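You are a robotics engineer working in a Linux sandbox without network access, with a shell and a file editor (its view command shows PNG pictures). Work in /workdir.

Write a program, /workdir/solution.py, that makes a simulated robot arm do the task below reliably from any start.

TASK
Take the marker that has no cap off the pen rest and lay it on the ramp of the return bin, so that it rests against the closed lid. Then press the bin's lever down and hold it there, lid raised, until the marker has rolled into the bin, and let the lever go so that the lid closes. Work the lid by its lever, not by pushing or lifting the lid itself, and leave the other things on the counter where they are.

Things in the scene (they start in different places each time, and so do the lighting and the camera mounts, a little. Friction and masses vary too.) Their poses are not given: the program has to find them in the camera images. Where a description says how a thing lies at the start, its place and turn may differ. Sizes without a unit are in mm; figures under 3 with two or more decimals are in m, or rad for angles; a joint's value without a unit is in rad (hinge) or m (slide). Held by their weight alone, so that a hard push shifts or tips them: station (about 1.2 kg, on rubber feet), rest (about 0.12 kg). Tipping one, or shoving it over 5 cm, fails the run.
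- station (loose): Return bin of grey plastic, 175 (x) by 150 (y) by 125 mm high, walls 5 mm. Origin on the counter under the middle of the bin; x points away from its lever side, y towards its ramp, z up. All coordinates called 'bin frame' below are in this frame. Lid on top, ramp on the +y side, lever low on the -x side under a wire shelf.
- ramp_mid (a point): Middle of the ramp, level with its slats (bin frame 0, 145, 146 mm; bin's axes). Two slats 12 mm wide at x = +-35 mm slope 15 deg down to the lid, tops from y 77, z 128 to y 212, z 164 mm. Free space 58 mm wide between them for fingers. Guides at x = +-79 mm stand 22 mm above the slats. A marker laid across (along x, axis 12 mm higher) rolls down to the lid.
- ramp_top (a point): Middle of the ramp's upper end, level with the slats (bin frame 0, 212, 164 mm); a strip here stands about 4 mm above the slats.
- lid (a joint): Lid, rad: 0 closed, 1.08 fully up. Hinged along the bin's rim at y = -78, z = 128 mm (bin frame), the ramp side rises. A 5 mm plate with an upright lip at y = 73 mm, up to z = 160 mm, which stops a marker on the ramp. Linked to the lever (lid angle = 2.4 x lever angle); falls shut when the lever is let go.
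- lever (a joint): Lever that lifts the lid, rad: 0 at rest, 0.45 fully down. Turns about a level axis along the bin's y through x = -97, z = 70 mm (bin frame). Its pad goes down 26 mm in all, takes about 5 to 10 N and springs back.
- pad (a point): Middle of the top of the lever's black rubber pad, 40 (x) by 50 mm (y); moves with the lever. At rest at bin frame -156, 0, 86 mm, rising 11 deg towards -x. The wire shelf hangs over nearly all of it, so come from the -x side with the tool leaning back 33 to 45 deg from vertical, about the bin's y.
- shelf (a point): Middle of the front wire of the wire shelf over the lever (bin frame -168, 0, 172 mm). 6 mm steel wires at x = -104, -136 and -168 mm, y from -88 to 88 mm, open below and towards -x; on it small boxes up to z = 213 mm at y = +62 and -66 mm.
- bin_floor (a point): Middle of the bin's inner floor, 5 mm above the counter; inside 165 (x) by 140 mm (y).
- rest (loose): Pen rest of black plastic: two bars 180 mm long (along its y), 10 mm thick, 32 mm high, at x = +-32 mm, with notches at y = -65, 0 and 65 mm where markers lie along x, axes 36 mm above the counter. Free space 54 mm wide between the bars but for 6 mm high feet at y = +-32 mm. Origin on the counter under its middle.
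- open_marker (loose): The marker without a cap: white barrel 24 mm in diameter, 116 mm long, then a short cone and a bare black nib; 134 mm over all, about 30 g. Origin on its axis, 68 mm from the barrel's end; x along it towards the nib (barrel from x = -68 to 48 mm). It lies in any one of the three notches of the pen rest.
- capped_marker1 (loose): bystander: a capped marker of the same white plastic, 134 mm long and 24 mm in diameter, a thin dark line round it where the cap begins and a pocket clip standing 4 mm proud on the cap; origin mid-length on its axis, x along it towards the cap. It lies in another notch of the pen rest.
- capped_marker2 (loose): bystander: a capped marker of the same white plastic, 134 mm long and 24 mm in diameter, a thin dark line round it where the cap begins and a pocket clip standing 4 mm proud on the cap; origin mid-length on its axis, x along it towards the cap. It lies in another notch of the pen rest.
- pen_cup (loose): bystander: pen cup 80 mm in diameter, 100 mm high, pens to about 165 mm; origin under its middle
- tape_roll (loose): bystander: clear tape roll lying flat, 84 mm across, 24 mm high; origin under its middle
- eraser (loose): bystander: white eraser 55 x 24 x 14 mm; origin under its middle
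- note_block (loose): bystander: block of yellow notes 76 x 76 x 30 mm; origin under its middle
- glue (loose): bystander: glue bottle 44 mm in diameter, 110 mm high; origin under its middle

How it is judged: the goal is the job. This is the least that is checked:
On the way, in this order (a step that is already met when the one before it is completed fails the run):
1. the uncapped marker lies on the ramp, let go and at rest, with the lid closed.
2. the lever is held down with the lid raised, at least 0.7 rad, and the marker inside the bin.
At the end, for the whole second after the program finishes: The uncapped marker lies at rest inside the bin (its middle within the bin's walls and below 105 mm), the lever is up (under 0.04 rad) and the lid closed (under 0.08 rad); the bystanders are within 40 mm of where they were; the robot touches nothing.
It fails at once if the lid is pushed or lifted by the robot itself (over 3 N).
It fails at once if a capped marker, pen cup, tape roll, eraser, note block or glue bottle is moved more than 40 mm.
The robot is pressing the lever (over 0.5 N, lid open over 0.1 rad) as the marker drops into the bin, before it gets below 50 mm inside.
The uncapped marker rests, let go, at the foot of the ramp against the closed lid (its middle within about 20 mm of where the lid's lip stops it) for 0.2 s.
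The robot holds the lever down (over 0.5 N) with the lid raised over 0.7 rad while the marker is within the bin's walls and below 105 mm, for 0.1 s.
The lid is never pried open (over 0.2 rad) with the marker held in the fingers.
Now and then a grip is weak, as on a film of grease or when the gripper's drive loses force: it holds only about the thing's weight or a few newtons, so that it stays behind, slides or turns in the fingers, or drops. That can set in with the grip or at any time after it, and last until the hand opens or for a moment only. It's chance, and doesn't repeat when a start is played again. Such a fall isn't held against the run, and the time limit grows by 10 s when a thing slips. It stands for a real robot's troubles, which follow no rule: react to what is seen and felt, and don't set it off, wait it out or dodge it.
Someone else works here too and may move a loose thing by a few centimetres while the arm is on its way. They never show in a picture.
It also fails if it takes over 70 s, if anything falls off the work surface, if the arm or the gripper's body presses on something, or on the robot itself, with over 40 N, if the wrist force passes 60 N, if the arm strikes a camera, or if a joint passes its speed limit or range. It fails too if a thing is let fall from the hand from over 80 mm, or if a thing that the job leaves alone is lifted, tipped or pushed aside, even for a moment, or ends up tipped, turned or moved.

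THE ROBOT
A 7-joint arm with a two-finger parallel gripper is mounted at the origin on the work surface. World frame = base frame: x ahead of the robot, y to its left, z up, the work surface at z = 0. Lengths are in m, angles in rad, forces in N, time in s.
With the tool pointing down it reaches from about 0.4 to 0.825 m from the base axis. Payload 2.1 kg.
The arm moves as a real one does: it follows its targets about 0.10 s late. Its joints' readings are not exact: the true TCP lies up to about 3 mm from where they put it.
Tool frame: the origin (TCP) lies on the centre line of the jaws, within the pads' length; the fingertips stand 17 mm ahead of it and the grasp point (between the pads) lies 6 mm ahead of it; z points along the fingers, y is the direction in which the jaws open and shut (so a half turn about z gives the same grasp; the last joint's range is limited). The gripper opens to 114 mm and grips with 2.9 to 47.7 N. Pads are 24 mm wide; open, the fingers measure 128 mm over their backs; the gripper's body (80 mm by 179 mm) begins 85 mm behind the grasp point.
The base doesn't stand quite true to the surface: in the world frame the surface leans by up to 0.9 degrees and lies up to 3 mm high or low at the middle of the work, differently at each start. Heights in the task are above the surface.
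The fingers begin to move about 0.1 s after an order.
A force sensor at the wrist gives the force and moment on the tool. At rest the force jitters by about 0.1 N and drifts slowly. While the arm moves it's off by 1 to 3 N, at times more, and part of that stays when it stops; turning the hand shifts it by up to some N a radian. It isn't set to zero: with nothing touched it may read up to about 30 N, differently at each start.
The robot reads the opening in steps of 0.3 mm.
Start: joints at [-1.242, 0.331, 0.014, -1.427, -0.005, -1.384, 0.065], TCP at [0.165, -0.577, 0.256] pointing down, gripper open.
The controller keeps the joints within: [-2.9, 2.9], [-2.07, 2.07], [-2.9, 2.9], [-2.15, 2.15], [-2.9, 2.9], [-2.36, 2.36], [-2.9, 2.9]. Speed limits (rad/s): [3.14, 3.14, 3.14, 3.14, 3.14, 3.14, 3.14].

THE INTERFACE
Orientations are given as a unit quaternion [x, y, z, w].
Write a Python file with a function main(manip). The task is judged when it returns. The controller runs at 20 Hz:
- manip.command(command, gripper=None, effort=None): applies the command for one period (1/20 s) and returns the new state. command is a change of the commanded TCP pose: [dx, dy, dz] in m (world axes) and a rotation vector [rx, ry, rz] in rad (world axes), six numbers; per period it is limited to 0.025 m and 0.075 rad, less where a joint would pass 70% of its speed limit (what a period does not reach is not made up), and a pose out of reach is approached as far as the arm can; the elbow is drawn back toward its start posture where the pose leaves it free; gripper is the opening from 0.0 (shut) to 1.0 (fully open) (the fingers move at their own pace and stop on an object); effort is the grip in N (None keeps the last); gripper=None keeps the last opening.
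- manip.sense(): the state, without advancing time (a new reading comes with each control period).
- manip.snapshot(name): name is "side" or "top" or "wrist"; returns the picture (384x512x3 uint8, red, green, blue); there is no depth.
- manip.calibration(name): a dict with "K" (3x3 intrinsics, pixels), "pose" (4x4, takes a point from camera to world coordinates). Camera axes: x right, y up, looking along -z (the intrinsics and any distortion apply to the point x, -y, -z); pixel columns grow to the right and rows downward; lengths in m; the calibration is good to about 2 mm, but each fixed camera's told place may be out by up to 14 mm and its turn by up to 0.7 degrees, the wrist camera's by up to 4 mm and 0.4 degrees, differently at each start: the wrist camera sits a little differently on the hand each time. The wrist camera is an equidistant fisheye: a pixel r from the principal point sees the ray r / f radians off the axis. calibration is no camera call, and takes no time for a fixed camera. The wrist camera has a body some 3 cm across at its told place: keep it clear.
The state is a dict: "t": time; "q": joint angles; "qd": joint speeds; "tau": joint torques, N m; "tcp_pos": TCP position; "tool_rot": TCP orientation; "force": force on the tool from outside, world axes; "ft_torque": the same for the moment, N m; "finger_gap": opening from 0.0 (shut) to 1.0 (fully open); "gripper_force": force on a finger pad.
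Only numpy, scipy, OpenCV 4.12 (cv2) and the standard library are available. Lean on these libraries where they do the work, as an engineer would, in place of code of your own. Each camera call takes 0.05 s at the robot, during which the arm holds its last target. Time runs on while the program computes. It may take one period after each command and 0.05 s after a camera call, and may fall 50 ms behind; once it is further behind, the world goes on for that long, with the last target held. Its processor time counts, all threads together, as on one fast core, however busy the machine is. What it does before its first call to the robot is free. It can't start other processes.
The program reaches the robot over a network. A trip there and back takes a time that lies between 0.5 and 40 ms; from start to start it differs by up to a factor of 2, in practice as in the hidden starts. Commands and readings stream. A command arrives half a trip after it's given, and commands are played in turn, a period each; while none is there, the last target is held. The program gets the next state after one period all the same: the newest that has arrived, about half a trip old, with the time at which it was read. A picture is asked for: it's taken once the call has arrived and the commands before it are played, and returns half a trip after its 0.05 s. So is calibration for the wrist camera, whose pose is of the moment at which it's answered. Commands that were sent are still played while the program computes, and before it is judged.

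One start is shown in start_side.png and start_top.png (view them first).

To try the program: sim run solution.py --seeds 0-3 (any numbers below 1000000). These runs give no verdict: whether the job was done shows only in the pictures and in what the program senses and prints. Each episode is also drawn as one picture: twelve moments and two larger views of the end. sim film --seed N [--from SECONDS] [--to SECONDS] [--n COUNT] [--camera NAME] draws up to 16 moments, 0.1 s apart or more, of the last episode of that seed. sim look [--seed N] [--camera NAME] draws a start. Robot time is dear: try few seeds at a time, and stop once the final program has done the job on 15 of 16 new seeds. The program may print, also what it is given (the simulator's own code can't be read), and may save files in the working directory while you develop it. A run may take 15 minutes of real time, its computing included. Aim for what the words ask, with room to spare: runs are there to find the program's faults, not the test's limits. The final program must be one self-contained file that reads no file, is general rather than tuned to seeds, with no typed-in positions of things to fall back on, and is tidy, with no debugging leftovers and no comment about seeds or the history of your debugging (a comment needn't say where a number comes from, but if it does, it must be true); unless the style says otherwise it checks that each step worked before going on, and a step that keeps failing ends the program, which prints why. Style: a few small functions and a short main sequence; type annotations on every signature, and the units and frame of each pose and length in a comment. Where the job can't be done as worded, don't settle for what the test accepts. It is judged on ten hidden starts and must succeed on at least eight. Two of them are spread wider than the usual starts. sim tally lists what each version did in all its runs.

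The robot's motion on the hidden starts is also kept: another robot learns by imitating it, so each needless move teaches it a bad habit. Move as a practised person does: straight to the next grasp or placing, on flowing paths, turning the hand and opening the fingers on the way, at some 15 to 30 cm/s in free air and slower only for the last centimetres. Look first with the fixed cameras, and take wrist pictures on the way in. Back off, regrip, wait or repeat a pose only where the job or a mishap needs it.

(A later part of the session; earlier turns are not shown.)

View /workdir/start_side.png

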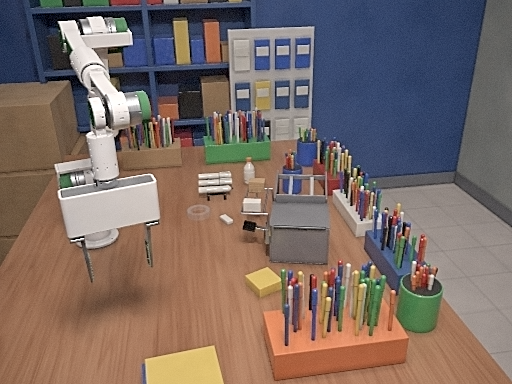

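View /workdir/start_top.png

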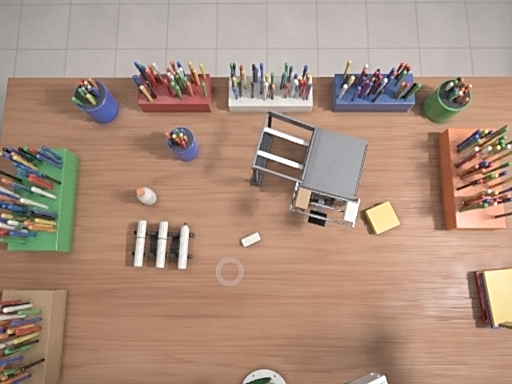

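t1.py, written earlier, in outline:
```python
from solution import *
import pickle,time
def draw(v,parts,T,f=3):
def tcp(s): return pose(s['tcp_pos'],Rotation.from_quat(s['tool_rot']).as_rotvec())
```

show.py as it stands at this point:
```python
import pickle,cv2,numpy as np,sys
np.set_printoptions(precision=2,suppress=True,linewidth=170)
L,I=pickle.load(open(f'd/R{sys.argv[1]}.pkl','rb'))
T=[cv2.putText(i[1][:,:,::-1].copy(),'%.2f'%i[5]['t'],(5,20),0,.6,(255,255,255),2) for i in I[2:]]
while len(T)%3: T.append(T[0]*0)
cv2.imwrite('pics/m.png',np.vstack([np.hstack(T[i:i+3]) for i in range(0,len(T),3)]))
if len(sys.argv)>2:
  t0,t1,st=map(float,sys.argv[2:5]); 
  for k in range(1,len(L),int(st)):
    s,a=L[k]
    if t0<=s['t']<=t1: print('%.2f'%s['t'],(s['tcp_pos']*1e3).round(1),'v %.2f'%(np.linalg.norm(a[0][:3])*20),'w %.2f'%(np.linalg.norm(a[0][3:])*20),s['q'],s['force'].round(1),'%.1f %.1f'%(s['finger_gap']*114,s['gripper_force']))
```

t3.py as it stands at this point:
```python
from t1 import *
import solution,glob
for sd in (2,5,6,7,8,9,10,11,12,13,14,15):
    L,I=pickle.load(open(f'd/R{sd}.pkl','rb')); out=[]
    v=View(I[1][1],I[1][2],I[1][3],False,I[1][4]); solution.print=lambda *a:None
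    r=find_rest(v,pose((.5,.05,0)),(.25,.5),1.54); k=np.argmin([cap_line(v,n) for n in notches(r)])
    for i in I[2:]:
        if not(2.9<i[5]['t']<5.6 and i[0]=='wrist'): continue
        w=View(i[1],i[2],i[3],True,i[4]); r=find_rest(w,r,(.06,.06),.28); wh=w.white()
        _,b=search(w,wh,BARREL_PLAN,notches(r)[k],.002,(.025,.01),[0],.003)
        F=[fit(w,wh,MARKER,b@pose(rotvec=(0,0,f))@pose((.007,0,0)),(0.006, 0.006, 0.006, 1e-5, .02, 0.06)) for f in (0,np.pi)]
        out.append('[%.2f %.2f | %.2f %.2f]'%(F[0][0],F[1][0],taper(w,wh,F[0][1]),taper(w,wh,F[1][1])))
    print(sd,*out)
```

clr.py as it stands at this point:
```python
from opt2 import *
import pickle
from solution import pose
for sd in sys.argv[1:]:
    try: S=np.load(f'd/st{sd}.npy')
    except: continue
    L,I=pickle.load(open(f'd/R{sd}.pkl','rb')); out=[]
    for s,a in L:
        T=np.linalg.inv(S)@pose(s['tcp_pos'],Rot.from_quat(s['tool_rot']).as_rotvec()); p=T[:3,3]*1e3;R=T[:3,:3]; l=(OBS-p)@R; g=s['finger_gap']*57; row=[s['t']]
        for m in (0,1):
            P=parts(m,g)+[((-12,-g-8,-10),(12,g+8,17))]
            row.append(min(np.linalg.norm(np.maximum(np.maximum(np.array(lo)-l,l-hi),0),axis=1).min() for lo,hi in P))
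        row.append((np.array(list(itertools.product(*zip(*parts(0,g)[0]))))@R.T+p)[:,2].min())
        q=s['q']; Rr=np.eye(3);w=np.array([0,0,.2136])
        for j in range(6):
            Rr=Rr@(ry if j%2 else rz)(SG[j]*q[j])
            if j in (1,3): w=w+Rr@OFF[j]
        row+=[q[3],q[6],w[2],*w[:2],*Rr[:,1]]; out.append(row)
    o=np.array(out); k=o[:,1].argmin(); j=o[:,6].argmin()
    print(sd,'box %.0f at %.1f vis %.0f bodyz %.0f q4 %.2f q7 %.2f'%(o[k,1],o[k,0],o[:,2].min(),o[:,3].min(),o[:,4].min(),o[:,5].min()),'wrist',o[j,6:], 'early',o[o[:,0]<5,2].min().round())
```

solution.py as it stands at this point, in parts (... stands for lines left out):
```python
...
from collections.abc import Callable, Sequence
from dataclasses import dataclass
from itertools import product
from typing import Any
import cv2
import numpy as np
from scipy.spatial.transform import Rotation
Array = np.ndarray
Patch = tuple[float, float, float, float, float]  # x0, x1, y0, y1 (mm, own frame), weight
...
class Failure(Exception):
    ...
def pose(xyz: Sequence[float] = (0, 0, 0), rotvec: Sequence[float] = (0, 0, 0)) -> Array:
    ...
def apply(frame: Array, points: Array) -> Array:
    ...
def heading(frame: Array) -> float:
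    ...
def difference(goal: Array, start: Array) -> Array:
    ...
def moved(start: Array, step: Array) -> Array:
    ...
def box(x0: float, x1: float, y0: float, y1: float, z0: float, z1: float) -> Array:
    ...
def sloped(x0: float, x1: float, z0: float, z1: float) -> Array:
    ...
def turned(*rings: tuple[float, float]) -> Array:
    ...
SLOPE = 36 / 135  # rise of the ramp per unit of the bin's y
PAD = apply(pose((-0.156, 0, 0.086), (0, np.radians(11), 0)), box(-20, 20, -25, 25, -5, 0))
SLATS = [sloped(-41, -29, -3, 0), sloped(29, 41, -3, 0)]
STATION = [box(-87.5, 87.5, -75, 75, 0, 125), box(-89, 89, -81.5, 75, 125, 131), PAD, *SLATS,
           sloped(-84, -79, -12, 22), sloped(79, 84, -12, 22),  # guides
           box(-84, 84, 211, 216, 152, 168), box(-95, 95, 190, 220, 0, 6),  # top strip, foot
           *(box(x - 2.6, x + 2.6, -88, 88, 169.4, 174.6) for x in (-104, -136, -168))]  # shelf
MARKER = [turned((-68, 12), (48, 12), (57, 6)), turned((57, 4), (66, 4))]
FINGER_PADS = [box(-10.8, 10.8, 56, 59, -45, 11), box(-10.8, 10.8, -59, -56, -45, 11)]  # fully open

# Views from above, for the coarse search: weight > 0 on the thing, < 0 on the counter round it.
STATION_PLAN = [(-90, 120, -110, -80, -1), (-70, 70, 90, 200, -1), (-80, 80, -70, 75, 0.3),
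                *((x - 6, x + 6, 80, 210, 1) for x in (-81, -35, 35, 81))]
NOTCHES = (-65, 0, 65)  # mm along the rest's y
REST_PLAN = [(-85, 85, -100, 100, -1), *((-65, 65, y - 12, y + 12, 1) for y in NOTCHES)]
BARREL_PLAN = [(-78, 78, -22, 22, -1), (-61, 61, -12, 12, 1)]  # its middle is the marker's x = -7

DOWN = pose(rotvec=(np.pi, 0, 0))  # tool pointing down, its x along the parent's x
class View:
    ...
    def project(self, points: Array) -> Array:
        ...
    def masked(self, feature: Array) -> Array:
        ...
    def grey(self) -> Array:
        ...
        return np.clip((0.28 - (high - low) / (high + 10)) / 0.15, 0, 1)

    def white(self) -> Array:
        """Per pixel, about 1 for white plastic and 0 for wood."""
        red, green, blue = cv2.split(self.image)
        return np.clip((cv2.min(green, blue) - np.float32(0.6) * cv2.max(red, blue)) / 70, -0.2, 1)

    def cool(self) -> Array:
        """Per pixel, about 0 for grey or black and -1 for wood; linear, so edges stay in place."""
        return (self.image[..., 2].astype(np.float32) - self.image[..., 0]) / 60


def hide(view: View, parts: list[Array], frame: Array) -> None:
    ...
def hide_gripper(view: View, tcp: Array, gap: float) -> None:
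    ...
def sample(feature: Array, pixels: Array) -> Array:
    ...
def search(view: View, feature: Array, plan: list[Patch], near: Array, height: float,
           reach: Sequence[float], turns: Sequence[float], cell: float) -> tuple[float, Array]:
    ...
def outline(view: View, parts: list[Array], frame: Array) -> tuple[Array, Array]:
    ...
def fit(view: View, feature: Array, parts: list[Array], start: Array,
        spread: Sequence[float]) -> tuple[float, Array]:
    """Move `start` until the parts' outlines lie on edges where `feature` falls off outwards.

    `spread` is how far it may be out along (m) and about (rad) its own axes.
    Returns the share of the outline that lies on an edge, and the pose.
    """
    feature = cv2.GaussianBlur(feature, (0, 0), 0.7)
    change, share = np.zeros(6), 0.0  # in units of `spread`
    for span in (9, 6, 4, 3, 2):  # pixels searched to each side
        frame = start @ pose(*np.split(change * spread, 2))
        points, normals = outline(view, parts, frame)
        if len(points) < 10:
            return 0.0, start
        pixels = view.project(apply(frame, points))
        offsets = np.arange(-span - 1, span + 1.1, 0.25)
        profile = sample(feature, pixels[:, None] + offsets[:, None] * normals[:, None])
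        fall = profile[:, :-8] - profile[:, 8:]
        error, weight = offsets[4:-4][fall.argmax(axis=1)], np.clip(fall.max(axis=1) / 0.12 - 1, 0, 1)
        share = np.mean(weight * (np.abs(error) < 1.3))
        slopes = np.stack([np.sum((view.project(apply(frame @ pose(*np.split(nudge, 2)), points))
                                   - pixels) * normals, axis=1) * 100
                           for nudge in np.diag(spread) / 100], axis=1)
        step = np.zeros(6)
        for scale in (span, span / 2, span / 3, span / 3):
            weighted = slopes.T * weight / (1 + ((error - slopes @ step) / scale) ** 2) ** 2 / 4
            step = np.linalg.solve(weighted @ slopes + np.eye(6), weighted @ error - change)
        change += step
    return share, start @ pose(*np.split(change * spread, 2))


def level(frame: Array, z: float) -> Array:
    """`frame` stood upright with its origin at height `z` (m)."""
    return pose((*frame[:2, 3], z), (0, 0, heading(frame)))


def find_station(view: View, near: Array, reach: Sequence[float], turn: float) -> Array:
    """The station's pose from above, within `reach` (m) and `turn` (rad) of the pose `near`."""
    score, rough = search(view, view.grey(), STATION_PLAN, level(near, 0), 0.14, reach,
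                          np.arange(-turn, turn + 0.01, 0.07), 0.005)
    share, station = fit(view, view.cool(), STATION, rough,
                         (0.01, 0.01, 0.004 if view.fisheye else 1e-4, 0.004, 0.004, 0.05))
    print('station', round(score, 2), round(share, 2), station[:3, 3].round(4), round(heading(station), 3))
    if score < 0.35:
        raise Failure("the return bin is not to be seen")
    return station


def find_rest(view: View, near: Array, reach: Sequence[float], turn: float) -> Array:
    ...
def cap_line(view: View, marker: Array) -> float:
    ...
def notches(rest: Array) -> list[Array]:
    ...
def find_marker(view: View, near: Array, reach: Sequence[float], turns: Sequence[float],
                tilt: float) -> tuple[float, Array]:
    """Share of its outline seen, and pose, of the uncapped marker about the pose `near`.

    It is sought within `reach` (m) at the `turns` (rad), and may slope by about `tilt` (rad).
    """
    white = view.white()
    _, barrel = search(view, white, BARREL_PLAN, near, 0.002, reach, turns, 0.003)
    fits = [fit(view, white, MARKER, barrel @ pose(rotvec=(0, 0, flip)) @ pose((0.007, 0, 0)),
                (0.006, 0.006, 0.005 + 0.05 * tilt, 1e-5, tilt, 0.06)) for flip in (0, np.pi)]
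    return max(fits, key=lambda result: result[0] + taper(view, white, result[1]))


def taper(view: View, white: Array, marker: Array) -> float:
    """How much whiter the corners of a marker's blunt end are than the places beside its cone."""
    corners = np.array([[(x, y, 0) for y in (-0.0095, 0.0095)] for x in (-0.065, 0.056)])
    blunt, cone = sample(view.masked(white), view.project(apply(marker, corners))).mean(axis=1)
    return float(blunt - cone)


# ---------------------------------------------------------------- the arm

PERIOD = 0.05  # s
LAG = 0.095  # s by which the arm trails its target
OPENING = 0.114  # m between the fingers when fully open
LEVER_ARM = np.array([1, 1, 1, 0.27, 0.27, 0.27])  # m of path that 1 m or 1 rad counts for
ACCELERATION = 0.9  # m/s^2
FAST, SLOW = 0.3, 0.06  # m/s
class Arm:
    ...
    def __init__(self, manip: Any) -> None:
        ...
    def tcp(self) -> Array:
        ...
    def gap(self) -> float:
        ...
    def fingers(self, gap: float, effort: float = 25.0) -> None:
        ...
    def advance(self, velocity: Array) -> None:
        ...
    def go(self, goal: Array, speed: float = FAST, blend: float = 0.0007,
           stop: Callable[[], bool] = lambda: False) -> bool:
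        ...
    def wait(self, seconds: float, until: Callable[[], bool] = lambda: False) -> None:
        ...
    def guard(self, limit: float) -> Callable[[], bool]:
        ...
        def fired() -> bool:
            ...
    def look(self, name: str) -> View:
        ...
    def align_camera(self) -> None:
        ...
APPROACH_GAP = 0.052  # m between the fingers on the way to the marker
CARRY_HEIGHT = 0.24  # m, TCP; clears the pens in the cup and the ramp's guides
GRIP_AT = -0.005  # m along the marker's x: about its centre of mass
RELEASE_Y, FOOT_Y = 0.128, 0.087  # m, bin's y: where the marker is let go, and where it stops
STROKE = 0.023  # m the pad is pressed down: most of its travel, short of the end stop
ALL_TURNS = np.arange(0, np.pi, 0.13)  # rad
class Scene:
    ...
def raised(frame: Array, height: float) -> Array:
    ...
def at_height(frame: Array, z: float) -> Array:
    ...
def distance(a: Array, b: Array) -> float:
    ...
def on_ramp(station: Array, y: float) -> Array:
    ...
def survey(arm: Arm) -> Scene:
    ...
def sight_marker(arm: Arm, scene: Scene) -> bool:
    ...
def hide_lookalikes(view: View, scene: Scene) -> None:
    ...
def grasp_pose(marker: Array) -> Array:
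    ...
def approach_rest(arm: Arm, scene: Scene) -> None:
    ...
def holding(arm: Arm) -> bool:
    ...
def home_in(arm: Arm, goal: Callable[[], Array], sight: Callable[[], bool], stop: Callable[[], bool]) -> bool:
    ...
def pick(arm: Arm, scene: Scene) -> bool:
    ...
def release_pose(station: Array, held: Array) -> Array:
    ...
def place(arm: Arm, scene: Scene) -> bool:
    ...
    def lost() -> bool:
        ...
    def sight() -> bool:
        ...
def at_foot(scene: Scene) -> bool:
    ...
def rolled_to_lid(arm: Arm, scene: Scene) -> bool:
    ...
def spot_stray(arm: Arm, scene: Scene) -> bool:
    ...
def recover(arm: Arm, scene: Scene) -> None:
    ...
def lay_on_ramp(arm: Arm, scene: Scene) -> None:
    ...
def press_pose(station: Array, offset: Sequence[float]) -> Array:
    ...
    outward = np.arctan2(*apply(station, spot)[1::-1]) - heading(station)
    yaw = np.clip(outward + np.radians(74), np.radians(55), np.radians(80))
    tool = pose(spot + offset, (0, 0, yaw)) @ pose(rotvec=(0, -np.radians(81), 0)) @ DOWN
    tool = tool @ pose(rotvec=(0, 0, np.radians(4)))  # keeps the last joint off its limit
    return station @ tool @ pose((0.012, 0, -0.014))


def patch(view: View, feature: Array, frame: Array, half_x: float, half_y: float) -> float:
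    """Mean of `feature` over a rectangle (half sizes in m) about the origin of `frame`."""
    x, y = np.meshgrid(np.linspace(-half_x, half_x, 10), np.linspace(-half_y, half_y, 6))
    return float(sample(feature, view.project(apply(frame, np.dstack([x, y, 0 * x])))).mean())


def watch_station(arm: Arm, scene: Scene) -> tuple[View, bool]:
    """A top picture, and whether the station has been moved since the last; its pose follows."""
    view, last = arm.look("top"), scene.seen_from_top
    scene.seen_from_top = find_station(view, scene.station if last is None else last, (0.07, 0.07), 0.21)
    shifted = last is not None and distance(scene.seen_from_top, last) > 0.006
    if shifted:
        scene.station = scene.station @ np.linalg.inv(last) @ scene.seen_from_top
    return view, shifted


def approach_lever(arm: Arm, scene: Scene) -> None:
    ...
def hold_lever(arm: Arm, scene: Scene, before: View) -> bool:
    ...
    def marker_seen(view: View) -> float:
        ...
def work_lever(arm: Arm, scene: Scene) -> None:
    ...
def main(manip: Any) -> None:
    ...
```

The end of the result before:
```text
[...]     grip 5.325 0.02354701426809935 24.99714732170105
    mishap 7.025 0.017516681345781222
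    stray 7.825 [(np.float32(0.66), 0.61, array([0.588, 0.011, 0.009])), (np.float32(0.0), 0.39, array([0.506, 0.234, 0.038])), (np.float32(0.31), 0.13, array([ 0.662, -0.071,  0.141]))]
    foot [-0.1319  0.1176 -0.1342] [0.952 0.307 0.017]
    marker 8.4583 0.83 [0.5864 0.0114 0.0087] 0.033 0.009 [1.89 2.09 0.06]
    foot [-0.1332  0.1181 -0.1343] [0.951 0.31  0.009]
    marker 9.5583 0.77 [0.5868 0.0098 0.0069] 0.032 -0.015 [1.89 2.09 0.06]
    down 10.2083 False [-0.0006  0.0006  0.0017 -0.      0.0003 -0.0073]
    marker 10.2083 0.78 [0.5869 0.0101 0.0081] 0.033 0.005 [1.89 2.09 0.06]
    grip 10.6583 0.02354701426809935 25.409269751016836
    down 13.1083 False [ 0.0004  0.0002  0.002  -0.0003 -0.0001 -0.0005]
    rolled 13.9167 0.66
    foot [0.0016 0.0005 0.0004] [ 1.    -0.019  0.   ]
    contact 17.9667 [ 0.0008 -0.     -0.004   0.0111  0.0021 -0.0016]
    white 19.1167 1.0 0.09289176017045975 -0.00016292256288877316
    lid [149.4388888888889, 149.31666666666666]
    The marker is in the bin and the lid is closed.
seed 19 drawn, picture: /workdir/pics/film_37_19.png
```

```bash
cd /workdir; cat > pk.py <<'E'
import pickle,cv2,numpy as np,sys
T=[]
for a in sys.argv[1:]:
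    s,t0,t1=a.split(':'); L,I=pickle.load(open(f'd/R{s}.pkl','rb'))
    T+=[cv2.putText(i[1][:,:,::-1].copy(),s+' %.2f'%i[5]['t'],(5,20),0,.6,(255,255,255),2) for i in I if float(t0)<=i[5]['t']<=float(t1)]
while len(T)%4: T.append(T[0]*0)
cv2.imwrite('pics/m.png',np.vstack([np.hstack(T[i:i+4]) for i in range(0,len(T),4)]))
E
python3 pk.py 17:6.5:10.3 18:7.5:19 19:7.5:10.3;  python3 show.py 18 12.7 18.1 4 | cut -c1-110;  python3 pk.py 17:6.5:10.3 18:7.5:19 19:7.5:10.3
```

View /workdir/pics/m.png

```text
12.83 [586.7 387.1  28.4] v 0.13 w 0.00 [ 0.55  0.7   0.13 -1.39 -0.1  -1.07 -0.79] [  1.6 -11.5  -1.1] 23.5 2
13.03 [587.8 387.6  59.3] v 0.21 w 0.13 [ 0.56  0.67  0.13 -1.37 -0.09 -1.12 -0.79] [ -0.2 -11.4  -0.2] 23.5 2
13.23 [587.6 383.  101.5] v 0.25 w 0.62 [ 0.56  0.62  0.12 -1.34 -0.08 -1.19 -0.77] [  1.9 -10.    0. ] 23.5 2
13.43 [593.5 358.1 144.4] v 0.25 w 0.62 [ 0.54  0.58  0.09 -1.31 -0.05 -1.26 -0.7 ] [  2.3 -10.8  -0.6] 23.5 2
13.63 [600.3 331.  186.1] v 0.20 w 0.50 [ 0.52  0.54  0.06 -1.27 -0.03 -1.34 -0.62] [ -0.1 -12.2   0.6] 23.5 2
13.83 [604.6 310.6 216.8] v 0.16 w 0.74 [ 0.51  0.52  0.03 -1.24 -0.02 -1.39 -0.56] [ -0.5 -11.5  -0.3] 23.5 2
14.03 [611.9 281.6 227.8] v 0.18 w 0.88 [ 0.49  0.51 -0.   -1.24 -0.   -1.4  -0.46] [ -2.  -10.1   2.4] 23.5 2
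14.23 [620.  244.4 230.1] v 0.18 w 0.88 [ 0.46  0.5  -0.04 -1.25  0.02 -1.4  -0.35] [ -1.3 -13.9   0.1] 23.5 2
14.43 [627.7 207.6 232. ] v 0.18 w 0.88 [ 0.42  0.49 -0.07 -1.26  0.03 -1.4  -0.24] [ -3.  -12.6   1.1] 23.5 2
14.63 [634.7 171.7 233.7] v 0.18 w 0.88 [ 0.39  0.49 -0.11 -1.26  0.05 -1.41 -0.13] [-5.1 -9.4  0.4] 23.5 25.0
14.83 [639.9 135.2 235.3] v 0.18 w 0.88 [ 0.35  0.49 -0.13 -1.26  0.07 -1.41 -0.02] [ -3.5 -10.3   0.5] 23.5 2
15.03 [646.4  99.  238.4] v 0.18 w 0.88 [ 0.31  0.49 -0.16 -1.25  0.08 -1.42  0.1 ] [ -3.4 -13.   -2. ] 23.5 2
15.29 [653.   63.5 239.8] v 0.14 w 0.57 [ 0.26  0.5  -0.18 -1.23  0.09 -1.43  0.2 ] [-3.7 -9.9 -0.6] 23.5 25.0
15.49 [656.2  39.9 238.3] v 0.13 w 0.31 [ 0.23  0.51 -0.18 -1.23  0.1  -1.43  0.26] [ -5.4 -10.    1. ] 23.5 2
15.69 [657.9  24.4 215.8] v 0.07 w 0.05 [ 0.2   0.52 -0.18 -1.27  0.1  -1.38  0.28] [ -3.2 -10.9  -1.9] 23.5 2
15.94 [656.6  24.2 204.8] v 0.11 w 0.02 [ 0.19  0.52 -0.17 -1.28  0.09 -1.37  0.29] [ -3.3 -10.1  -0.1] 23.5 2
16.14 [653.4  14.1 214. ] v 0.08 w 0.01 [ 0.17  0.51 -0.15 -1.28  0.08 -1.38  0.29] [ -3.8 -10.2  -0.1] 23.5 2
16.39 [654.2  11.8 205.5] v 0.04 w 0.02 [ 0.16  0.51 -0.14 -1.3   0.08 -1.35  0.29] [ -4.6 -10.4  -0.2] 23.5 2
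16.59 [653.8  19.1 213. ] v 0.05 w 0.01 [ 0.16  0.5  -0.12 -1.29  0.07 -1.38  0.3 ] [ -4.2 -12.4   0.4] 23.5 2
16.79 [657.7  27.3 217.8] v 0.08 w 0.01 [ 0.16  0.5  -0.11 -1.28  0.06 -1.38  0.31] [ -4.8 -11.   -0.4] 23.5 2
17.04 [660.1  27.2 207.6] v 0.12 w 0.01 [ 0.15  0.51 -0.09 -1.28  0.06 -1.37  0.32] [ -4.9 -10.2  -0.7] 23.5 2
17.24 [677.1  34.6 224.1] v 0.10 w 0.00 [ 0.14  0.54 -0.07 -1.21  0.05 -1.42  0.34] [-1.6 -9.9 -0.1] 23.5 25.0
17.44 [689.6  43.5 226.8] v 0.11 w 0.00 [ 0.14  0.56 -0.05 -1.16  0.04 -1.44  0.36] [ -4.2 -11.3  -0.1] 23.5 2
17.69 [689.6  43.3 208.8] v 0.03 w 0.01 [ 0.14  0.57 -0.04 -1.19  0.03 -1.4   0.36] [ -3.9 -10.6   0.5] 23.5 2
17.89 [684.8  37.2 211. ] v 0.04 w 0.01 [ 0.13  0.56 -0.04 -1.2   0.03 -1.41  0.35] [-4.  -9.8 -0.2] 23.5 25.0
```

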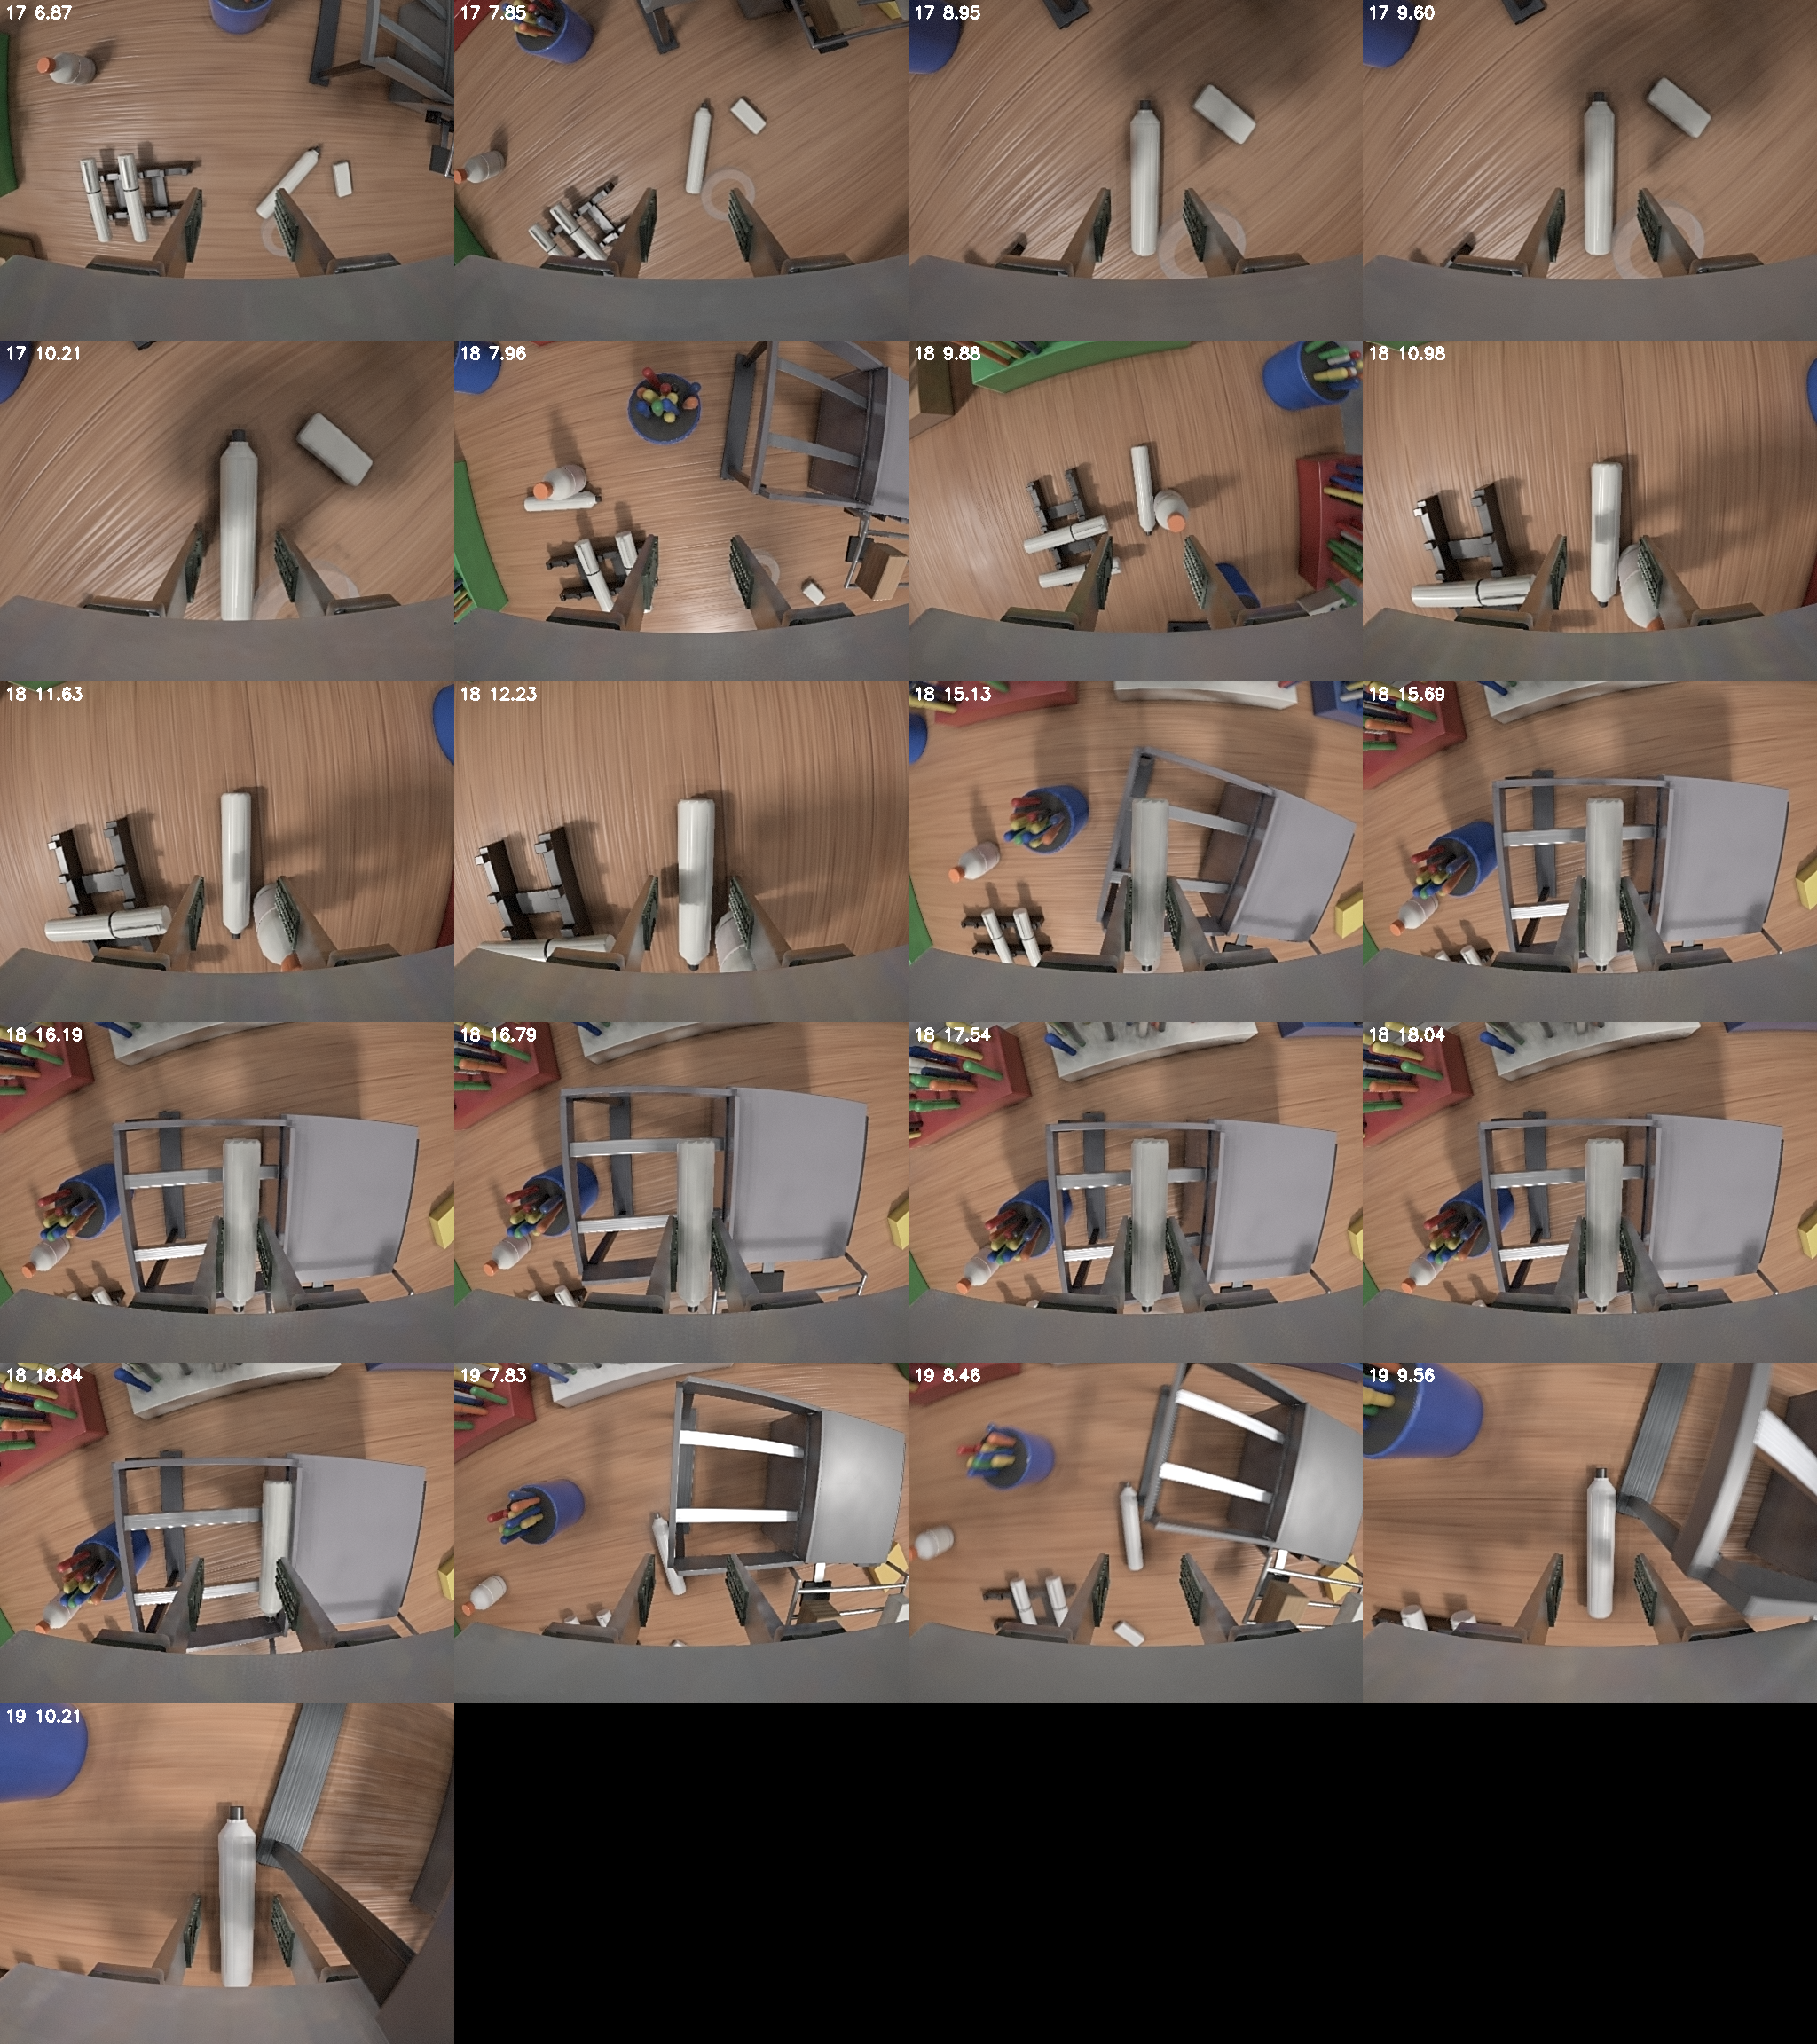

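```bash
cd /workdir; cat > t4.py <<'E'
from t1 import *
L,I=pickle.load(open('d/R18.pkl','rb')); S=np.load('d/st18.npy'); print(S[:3,3],heading(S)); out=[]
for i in I:
    if 15<i[5]['t']<18.5:
        w=View(i[1],i[2],i[3],True,i[4].copy()); hide(w,MARKER,tcp(i[5])@pose((-.005,0,.008),(0,0,np.pi)))
        sc,r=search(w,w.grey(),STATION_PLAN,level(S,0),.14,(.06,.06),np.arange(-.21,.22,.07),.005); print(r[:2,3].round(3),round(heading(r),3),end=' ')
        F=find_station(w,S,(.06,.06),.21); out.append(np.hstack([draw(w,STATION,F,2),cv2.resize(np.dstack([w.masked(w.grey())*255]*3).astype(np.uint8),None,fx=2,fy=2)]))
cv2.imwrite('pics/z.png',np.vstack(out[1:3]))
E
python3 t4.py
```

View /workdir/pics/z.png

```text
[ 0.64960527 -0.0807025   0.00623477] -0.2611823277377891
[ 0.618 -0.103] -0.261 station 0.72 0.35 [ 0.6193 -0.0973  0.0062] -0.264
[ 0.615 -0.113] -0.261 station 0.55 0.31 [ 0.6149 -0.1107  0.0035] -0.266
[ 0.624 -0.1  ] -0.191 station 0.55 0.56 [ 0.6191 -0.0976  0.0059] -0.262
[ 0.647 -0.09 ] -0.261 station 0.61 0.49 [ 0.6499 -0.0805  0.0071] -0.263
[ 0.646 -0.095] -0.261 station 0.55 0.3 [ 0.6461 -0.092   0.0056] -0.265
[ 0.653 -0.087] -0.191 station 0.54 0.54 [ 0.6496 -0.0807  0.0062] -0.262
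```

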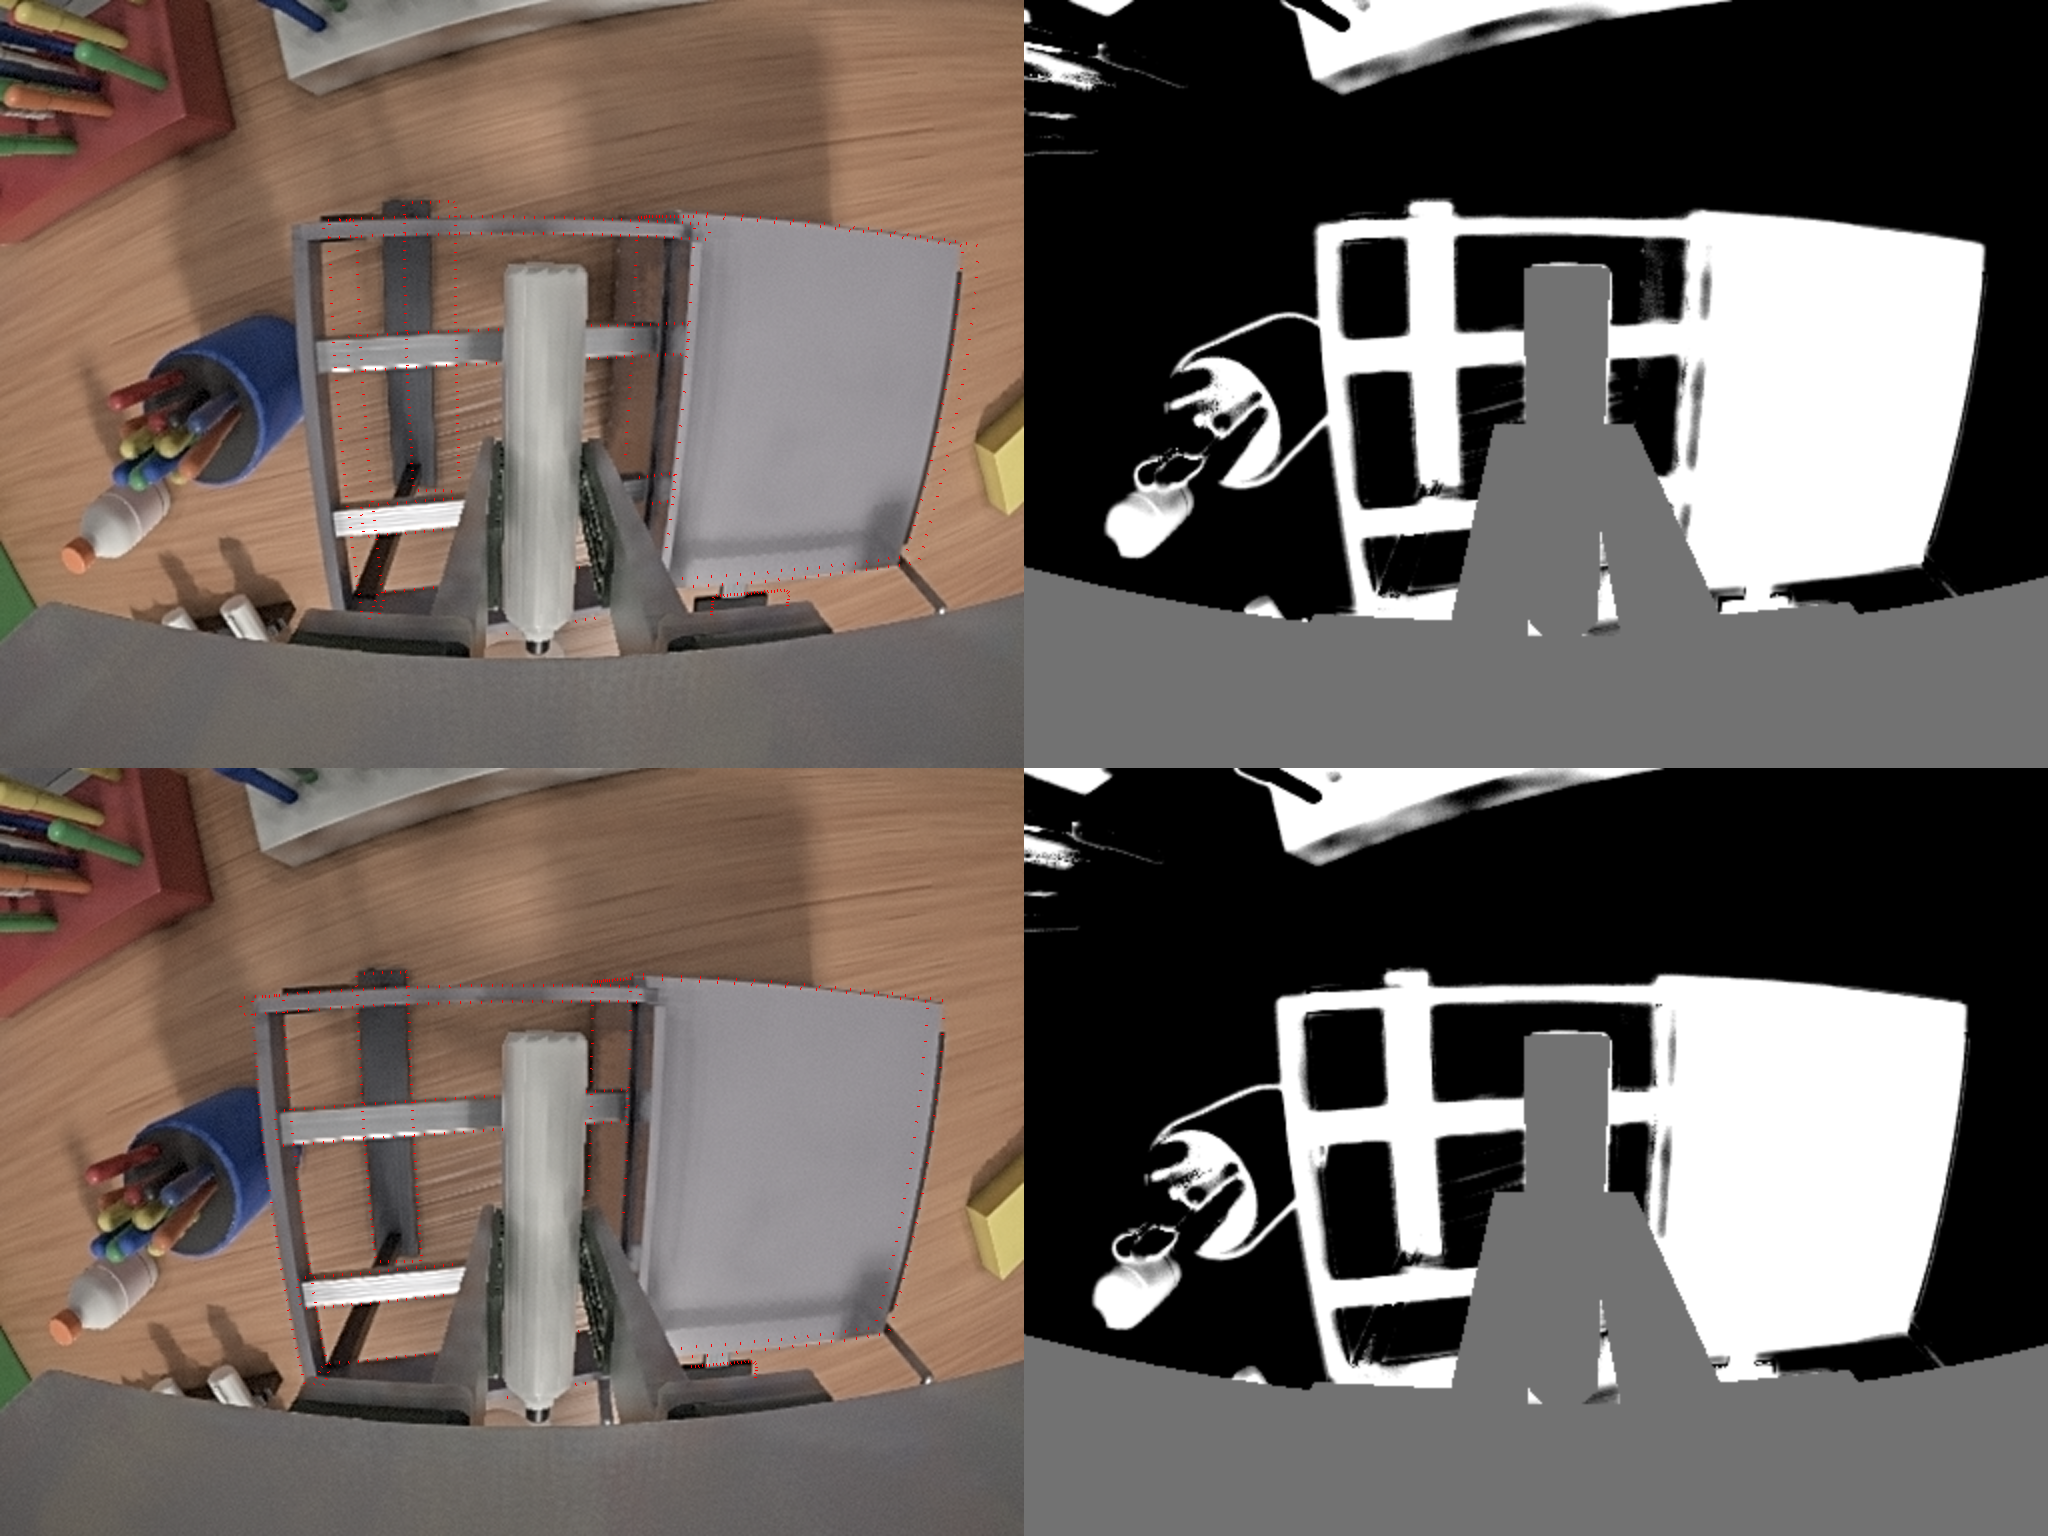

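```bash
cd /workdir; python3 - <<'E'
s=open('solution.py').read()
def rep(a,b,new):
    global s
    i=s.index(a); j=s.index(b,i); s=s[:i]+new+s[j:]
rep("STATION_PLAN =","NOTCHES =",'''STATION_PLAN = [(-90, 90, -105, -83, -2), (-80, 80, 226, 244, -1), (-70, 70, 90, 200, -1),
                (-80, 80, -60, 75, 0.3), (-80, 80, -80, -60, 1), (-80, 80, 210, 222, 1),
                *((x - 6, x + 6, 80, 210, 1) for x in (-81, -35, 35, 81))]
''')
rep("    share, station = fit(","    print('station'",'''    spread = (0.01, 0.01, 0.004 if view.fisheye else 1e-4, 0.004, 0.004, 0.05)
    share, station = best_fit(view, view.cool(), STATION, [rough, near] if view.fisheye else [rough], spread)
''')
s=s.replace('''def level(''','''def best_fit(view: View, feature: Array, parts: list[Array], starts: list[Array],
             spread: Sequence[float]) -> tuple[float, Array]:
    """The best result of `fit` from several starting poses."""
    return max((fit(view, feature, parts, start, spread) for start in starts), key=lambda result: result[0])


def patch(view: View, feature: Array, frame: Array, half_x: float, half_y: float) -> float:
    """Mean of `feature` over a rectangle (half sizes in m) about the origin of `frame`."""
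    x, y = np.meshgrid(np.linspace(-half_x, half_x, 12), np.linspace(-half_y, half_y, 12))
    return float(sample(feature, view.project(apply(frame, np.dstack([x, y, 0 * x])))).mean())


def level(''')
i=s.rindex("def patch("); s=s[:i]+s[s.index("def watch_station",i):]
s=s.replace("for span in (9, 6, 4, 3, 2)","for span in (12, 7, 4, 2)")
rep("    fits = [fit(view, white, MARKER, barrel","# ---------------------------------------------------------------- the arm",'''    starts = [near, *(barrel @ pose(rotvec=(0, 0, flip)) @ pose((0.007, 0, 0)) for flip in (0, np.pi))]
    fits = [fit(view, white, MARKER, start, (0.006, 0.006, 0.005 + 0.05 * tilt, 1e-5, tilt, 0.06))
            for start in starts]
    return max(fits, key=lambda f: f[0] + nib(view, f[1]) + 0.1 * np.sign(f[1][:3, 0] @ near[:3, 0]))


def nib(view: View, marker: Array) -> float:
    """How much darker (0 to 1) the nib of a marker at this pose is than the places beside it."""
    spots = np.array([[(x, y, 0) for y in (-0.009, 0, 0.009)] for x in (0.0615, 0.063, 0.0645)])
    pixels = view.project(apply(marker, spots))
    if sample(view.hidden.view(np.uint8), pixels).any():
        return 0.0
    left, middle, right = sample(view.image[..., 0], pixels).mean(axis=0)
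    return float(np.clip(1 - middle / (min(left, right) + 1), 0, 1))


''')
s=s.replace('''    def cool(self)''','''    def clutter(self) -> Array:
        """Per pixel, about 0 for the counter's wood, lit or shaded, and up to 1 for things on it."""
        redness = 1 - self.image[..., 1] / (self.image[..., 0] + np.float32(1))
        return np.clip(1.5 * (0.9 - redness / np.median(redness[~self.hidden])), 0, 1)

    def cool(self)''')
open('solution.py','w').write(s)
E
cat > t5.py <<'E'
from t1 import *
import solution
log=[]; solution.print=lambda *a:log.append(a)
rs=np.random.default_rng(0)
for sd in (2,5,6,7,8,9,10,11,12,13,14,15,16,17,18,19):
    L,I=pickle.load(open(f'd/R{sd}.pkl','rb')); out=[]; S=np.load(f'd/st{sd}.npy')
    v=View(I[1][1],I[1][2],I[1][3],False,I[1][4]); T=find_station(v,pose((0.63, 0, 0)), (0.2, 0.45), 0.91); o2=['top %.2f %.2f'%log[-1][1:3]]
    r=find_rest(v,pose((.5,.05,0)),(.25,.5),1.54); k=np.argmin([cap_line(v,n) for n in notches(r)])
    for i in I[2:]:
        if i[0]!='wrist': continue
        w=View(i[1],i[2],i[3],True,i[4].copy())
        if i[5]['t']<5.4:
            r=find_rest(w,r,(.06,.06),.28); wh=w.white()
            sh,m=find_marker(w,notches(r)[k]@pose(rotvec=(0,0,np.pi)),(.025,.01),[0],.02)
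            out.append('[%.2f %.2f %+d]'%(sh,nib(w,m),np.sign(m[0,0])))
        elif i[5]['gripper_force']>15 and i[5]['tcp_pos'][2]>.14:
            hide(w,MARKER,tcp(i[5])@pose((.006,0,.001)) if sd!=18 else tcp(i[5])@pose((-.005,0,.008),(0,0,np.pi))); t=time.time()
            F=[find_station(w,S@pose((*rs.uniform(-.025,.025,2),0),(0,0,rs.uniform(-.05,.05))),(.06,.06),.21) for _ in range(8)]; t=(time.time()-t)/8
            o2.append('%.0f(%.2f %.2f)'%(1e3*np.ptp([f[:3,3] for f in F],axis=0).max(),min(l[1] for l in log[-8:]),min(l[2] for l in log[-8:])))
    print(sd,*out,'|',*o2,round(t,3))
E
OMP_NUM_THREADS=1 python3 t5.py
```

```text
Traceback (most recent call last):
  File "/workdir/t5.py", line 13, in <module>
    r=find_rest(w,r,(.06,.06),.28); wh=w.white()
  File "/workdir/solution.py", line 283, in find_rest
    raise Failure("the markers on the pen rest are not to be seen")
solution.Failure: the markers on the pen rest are not to be seen
```

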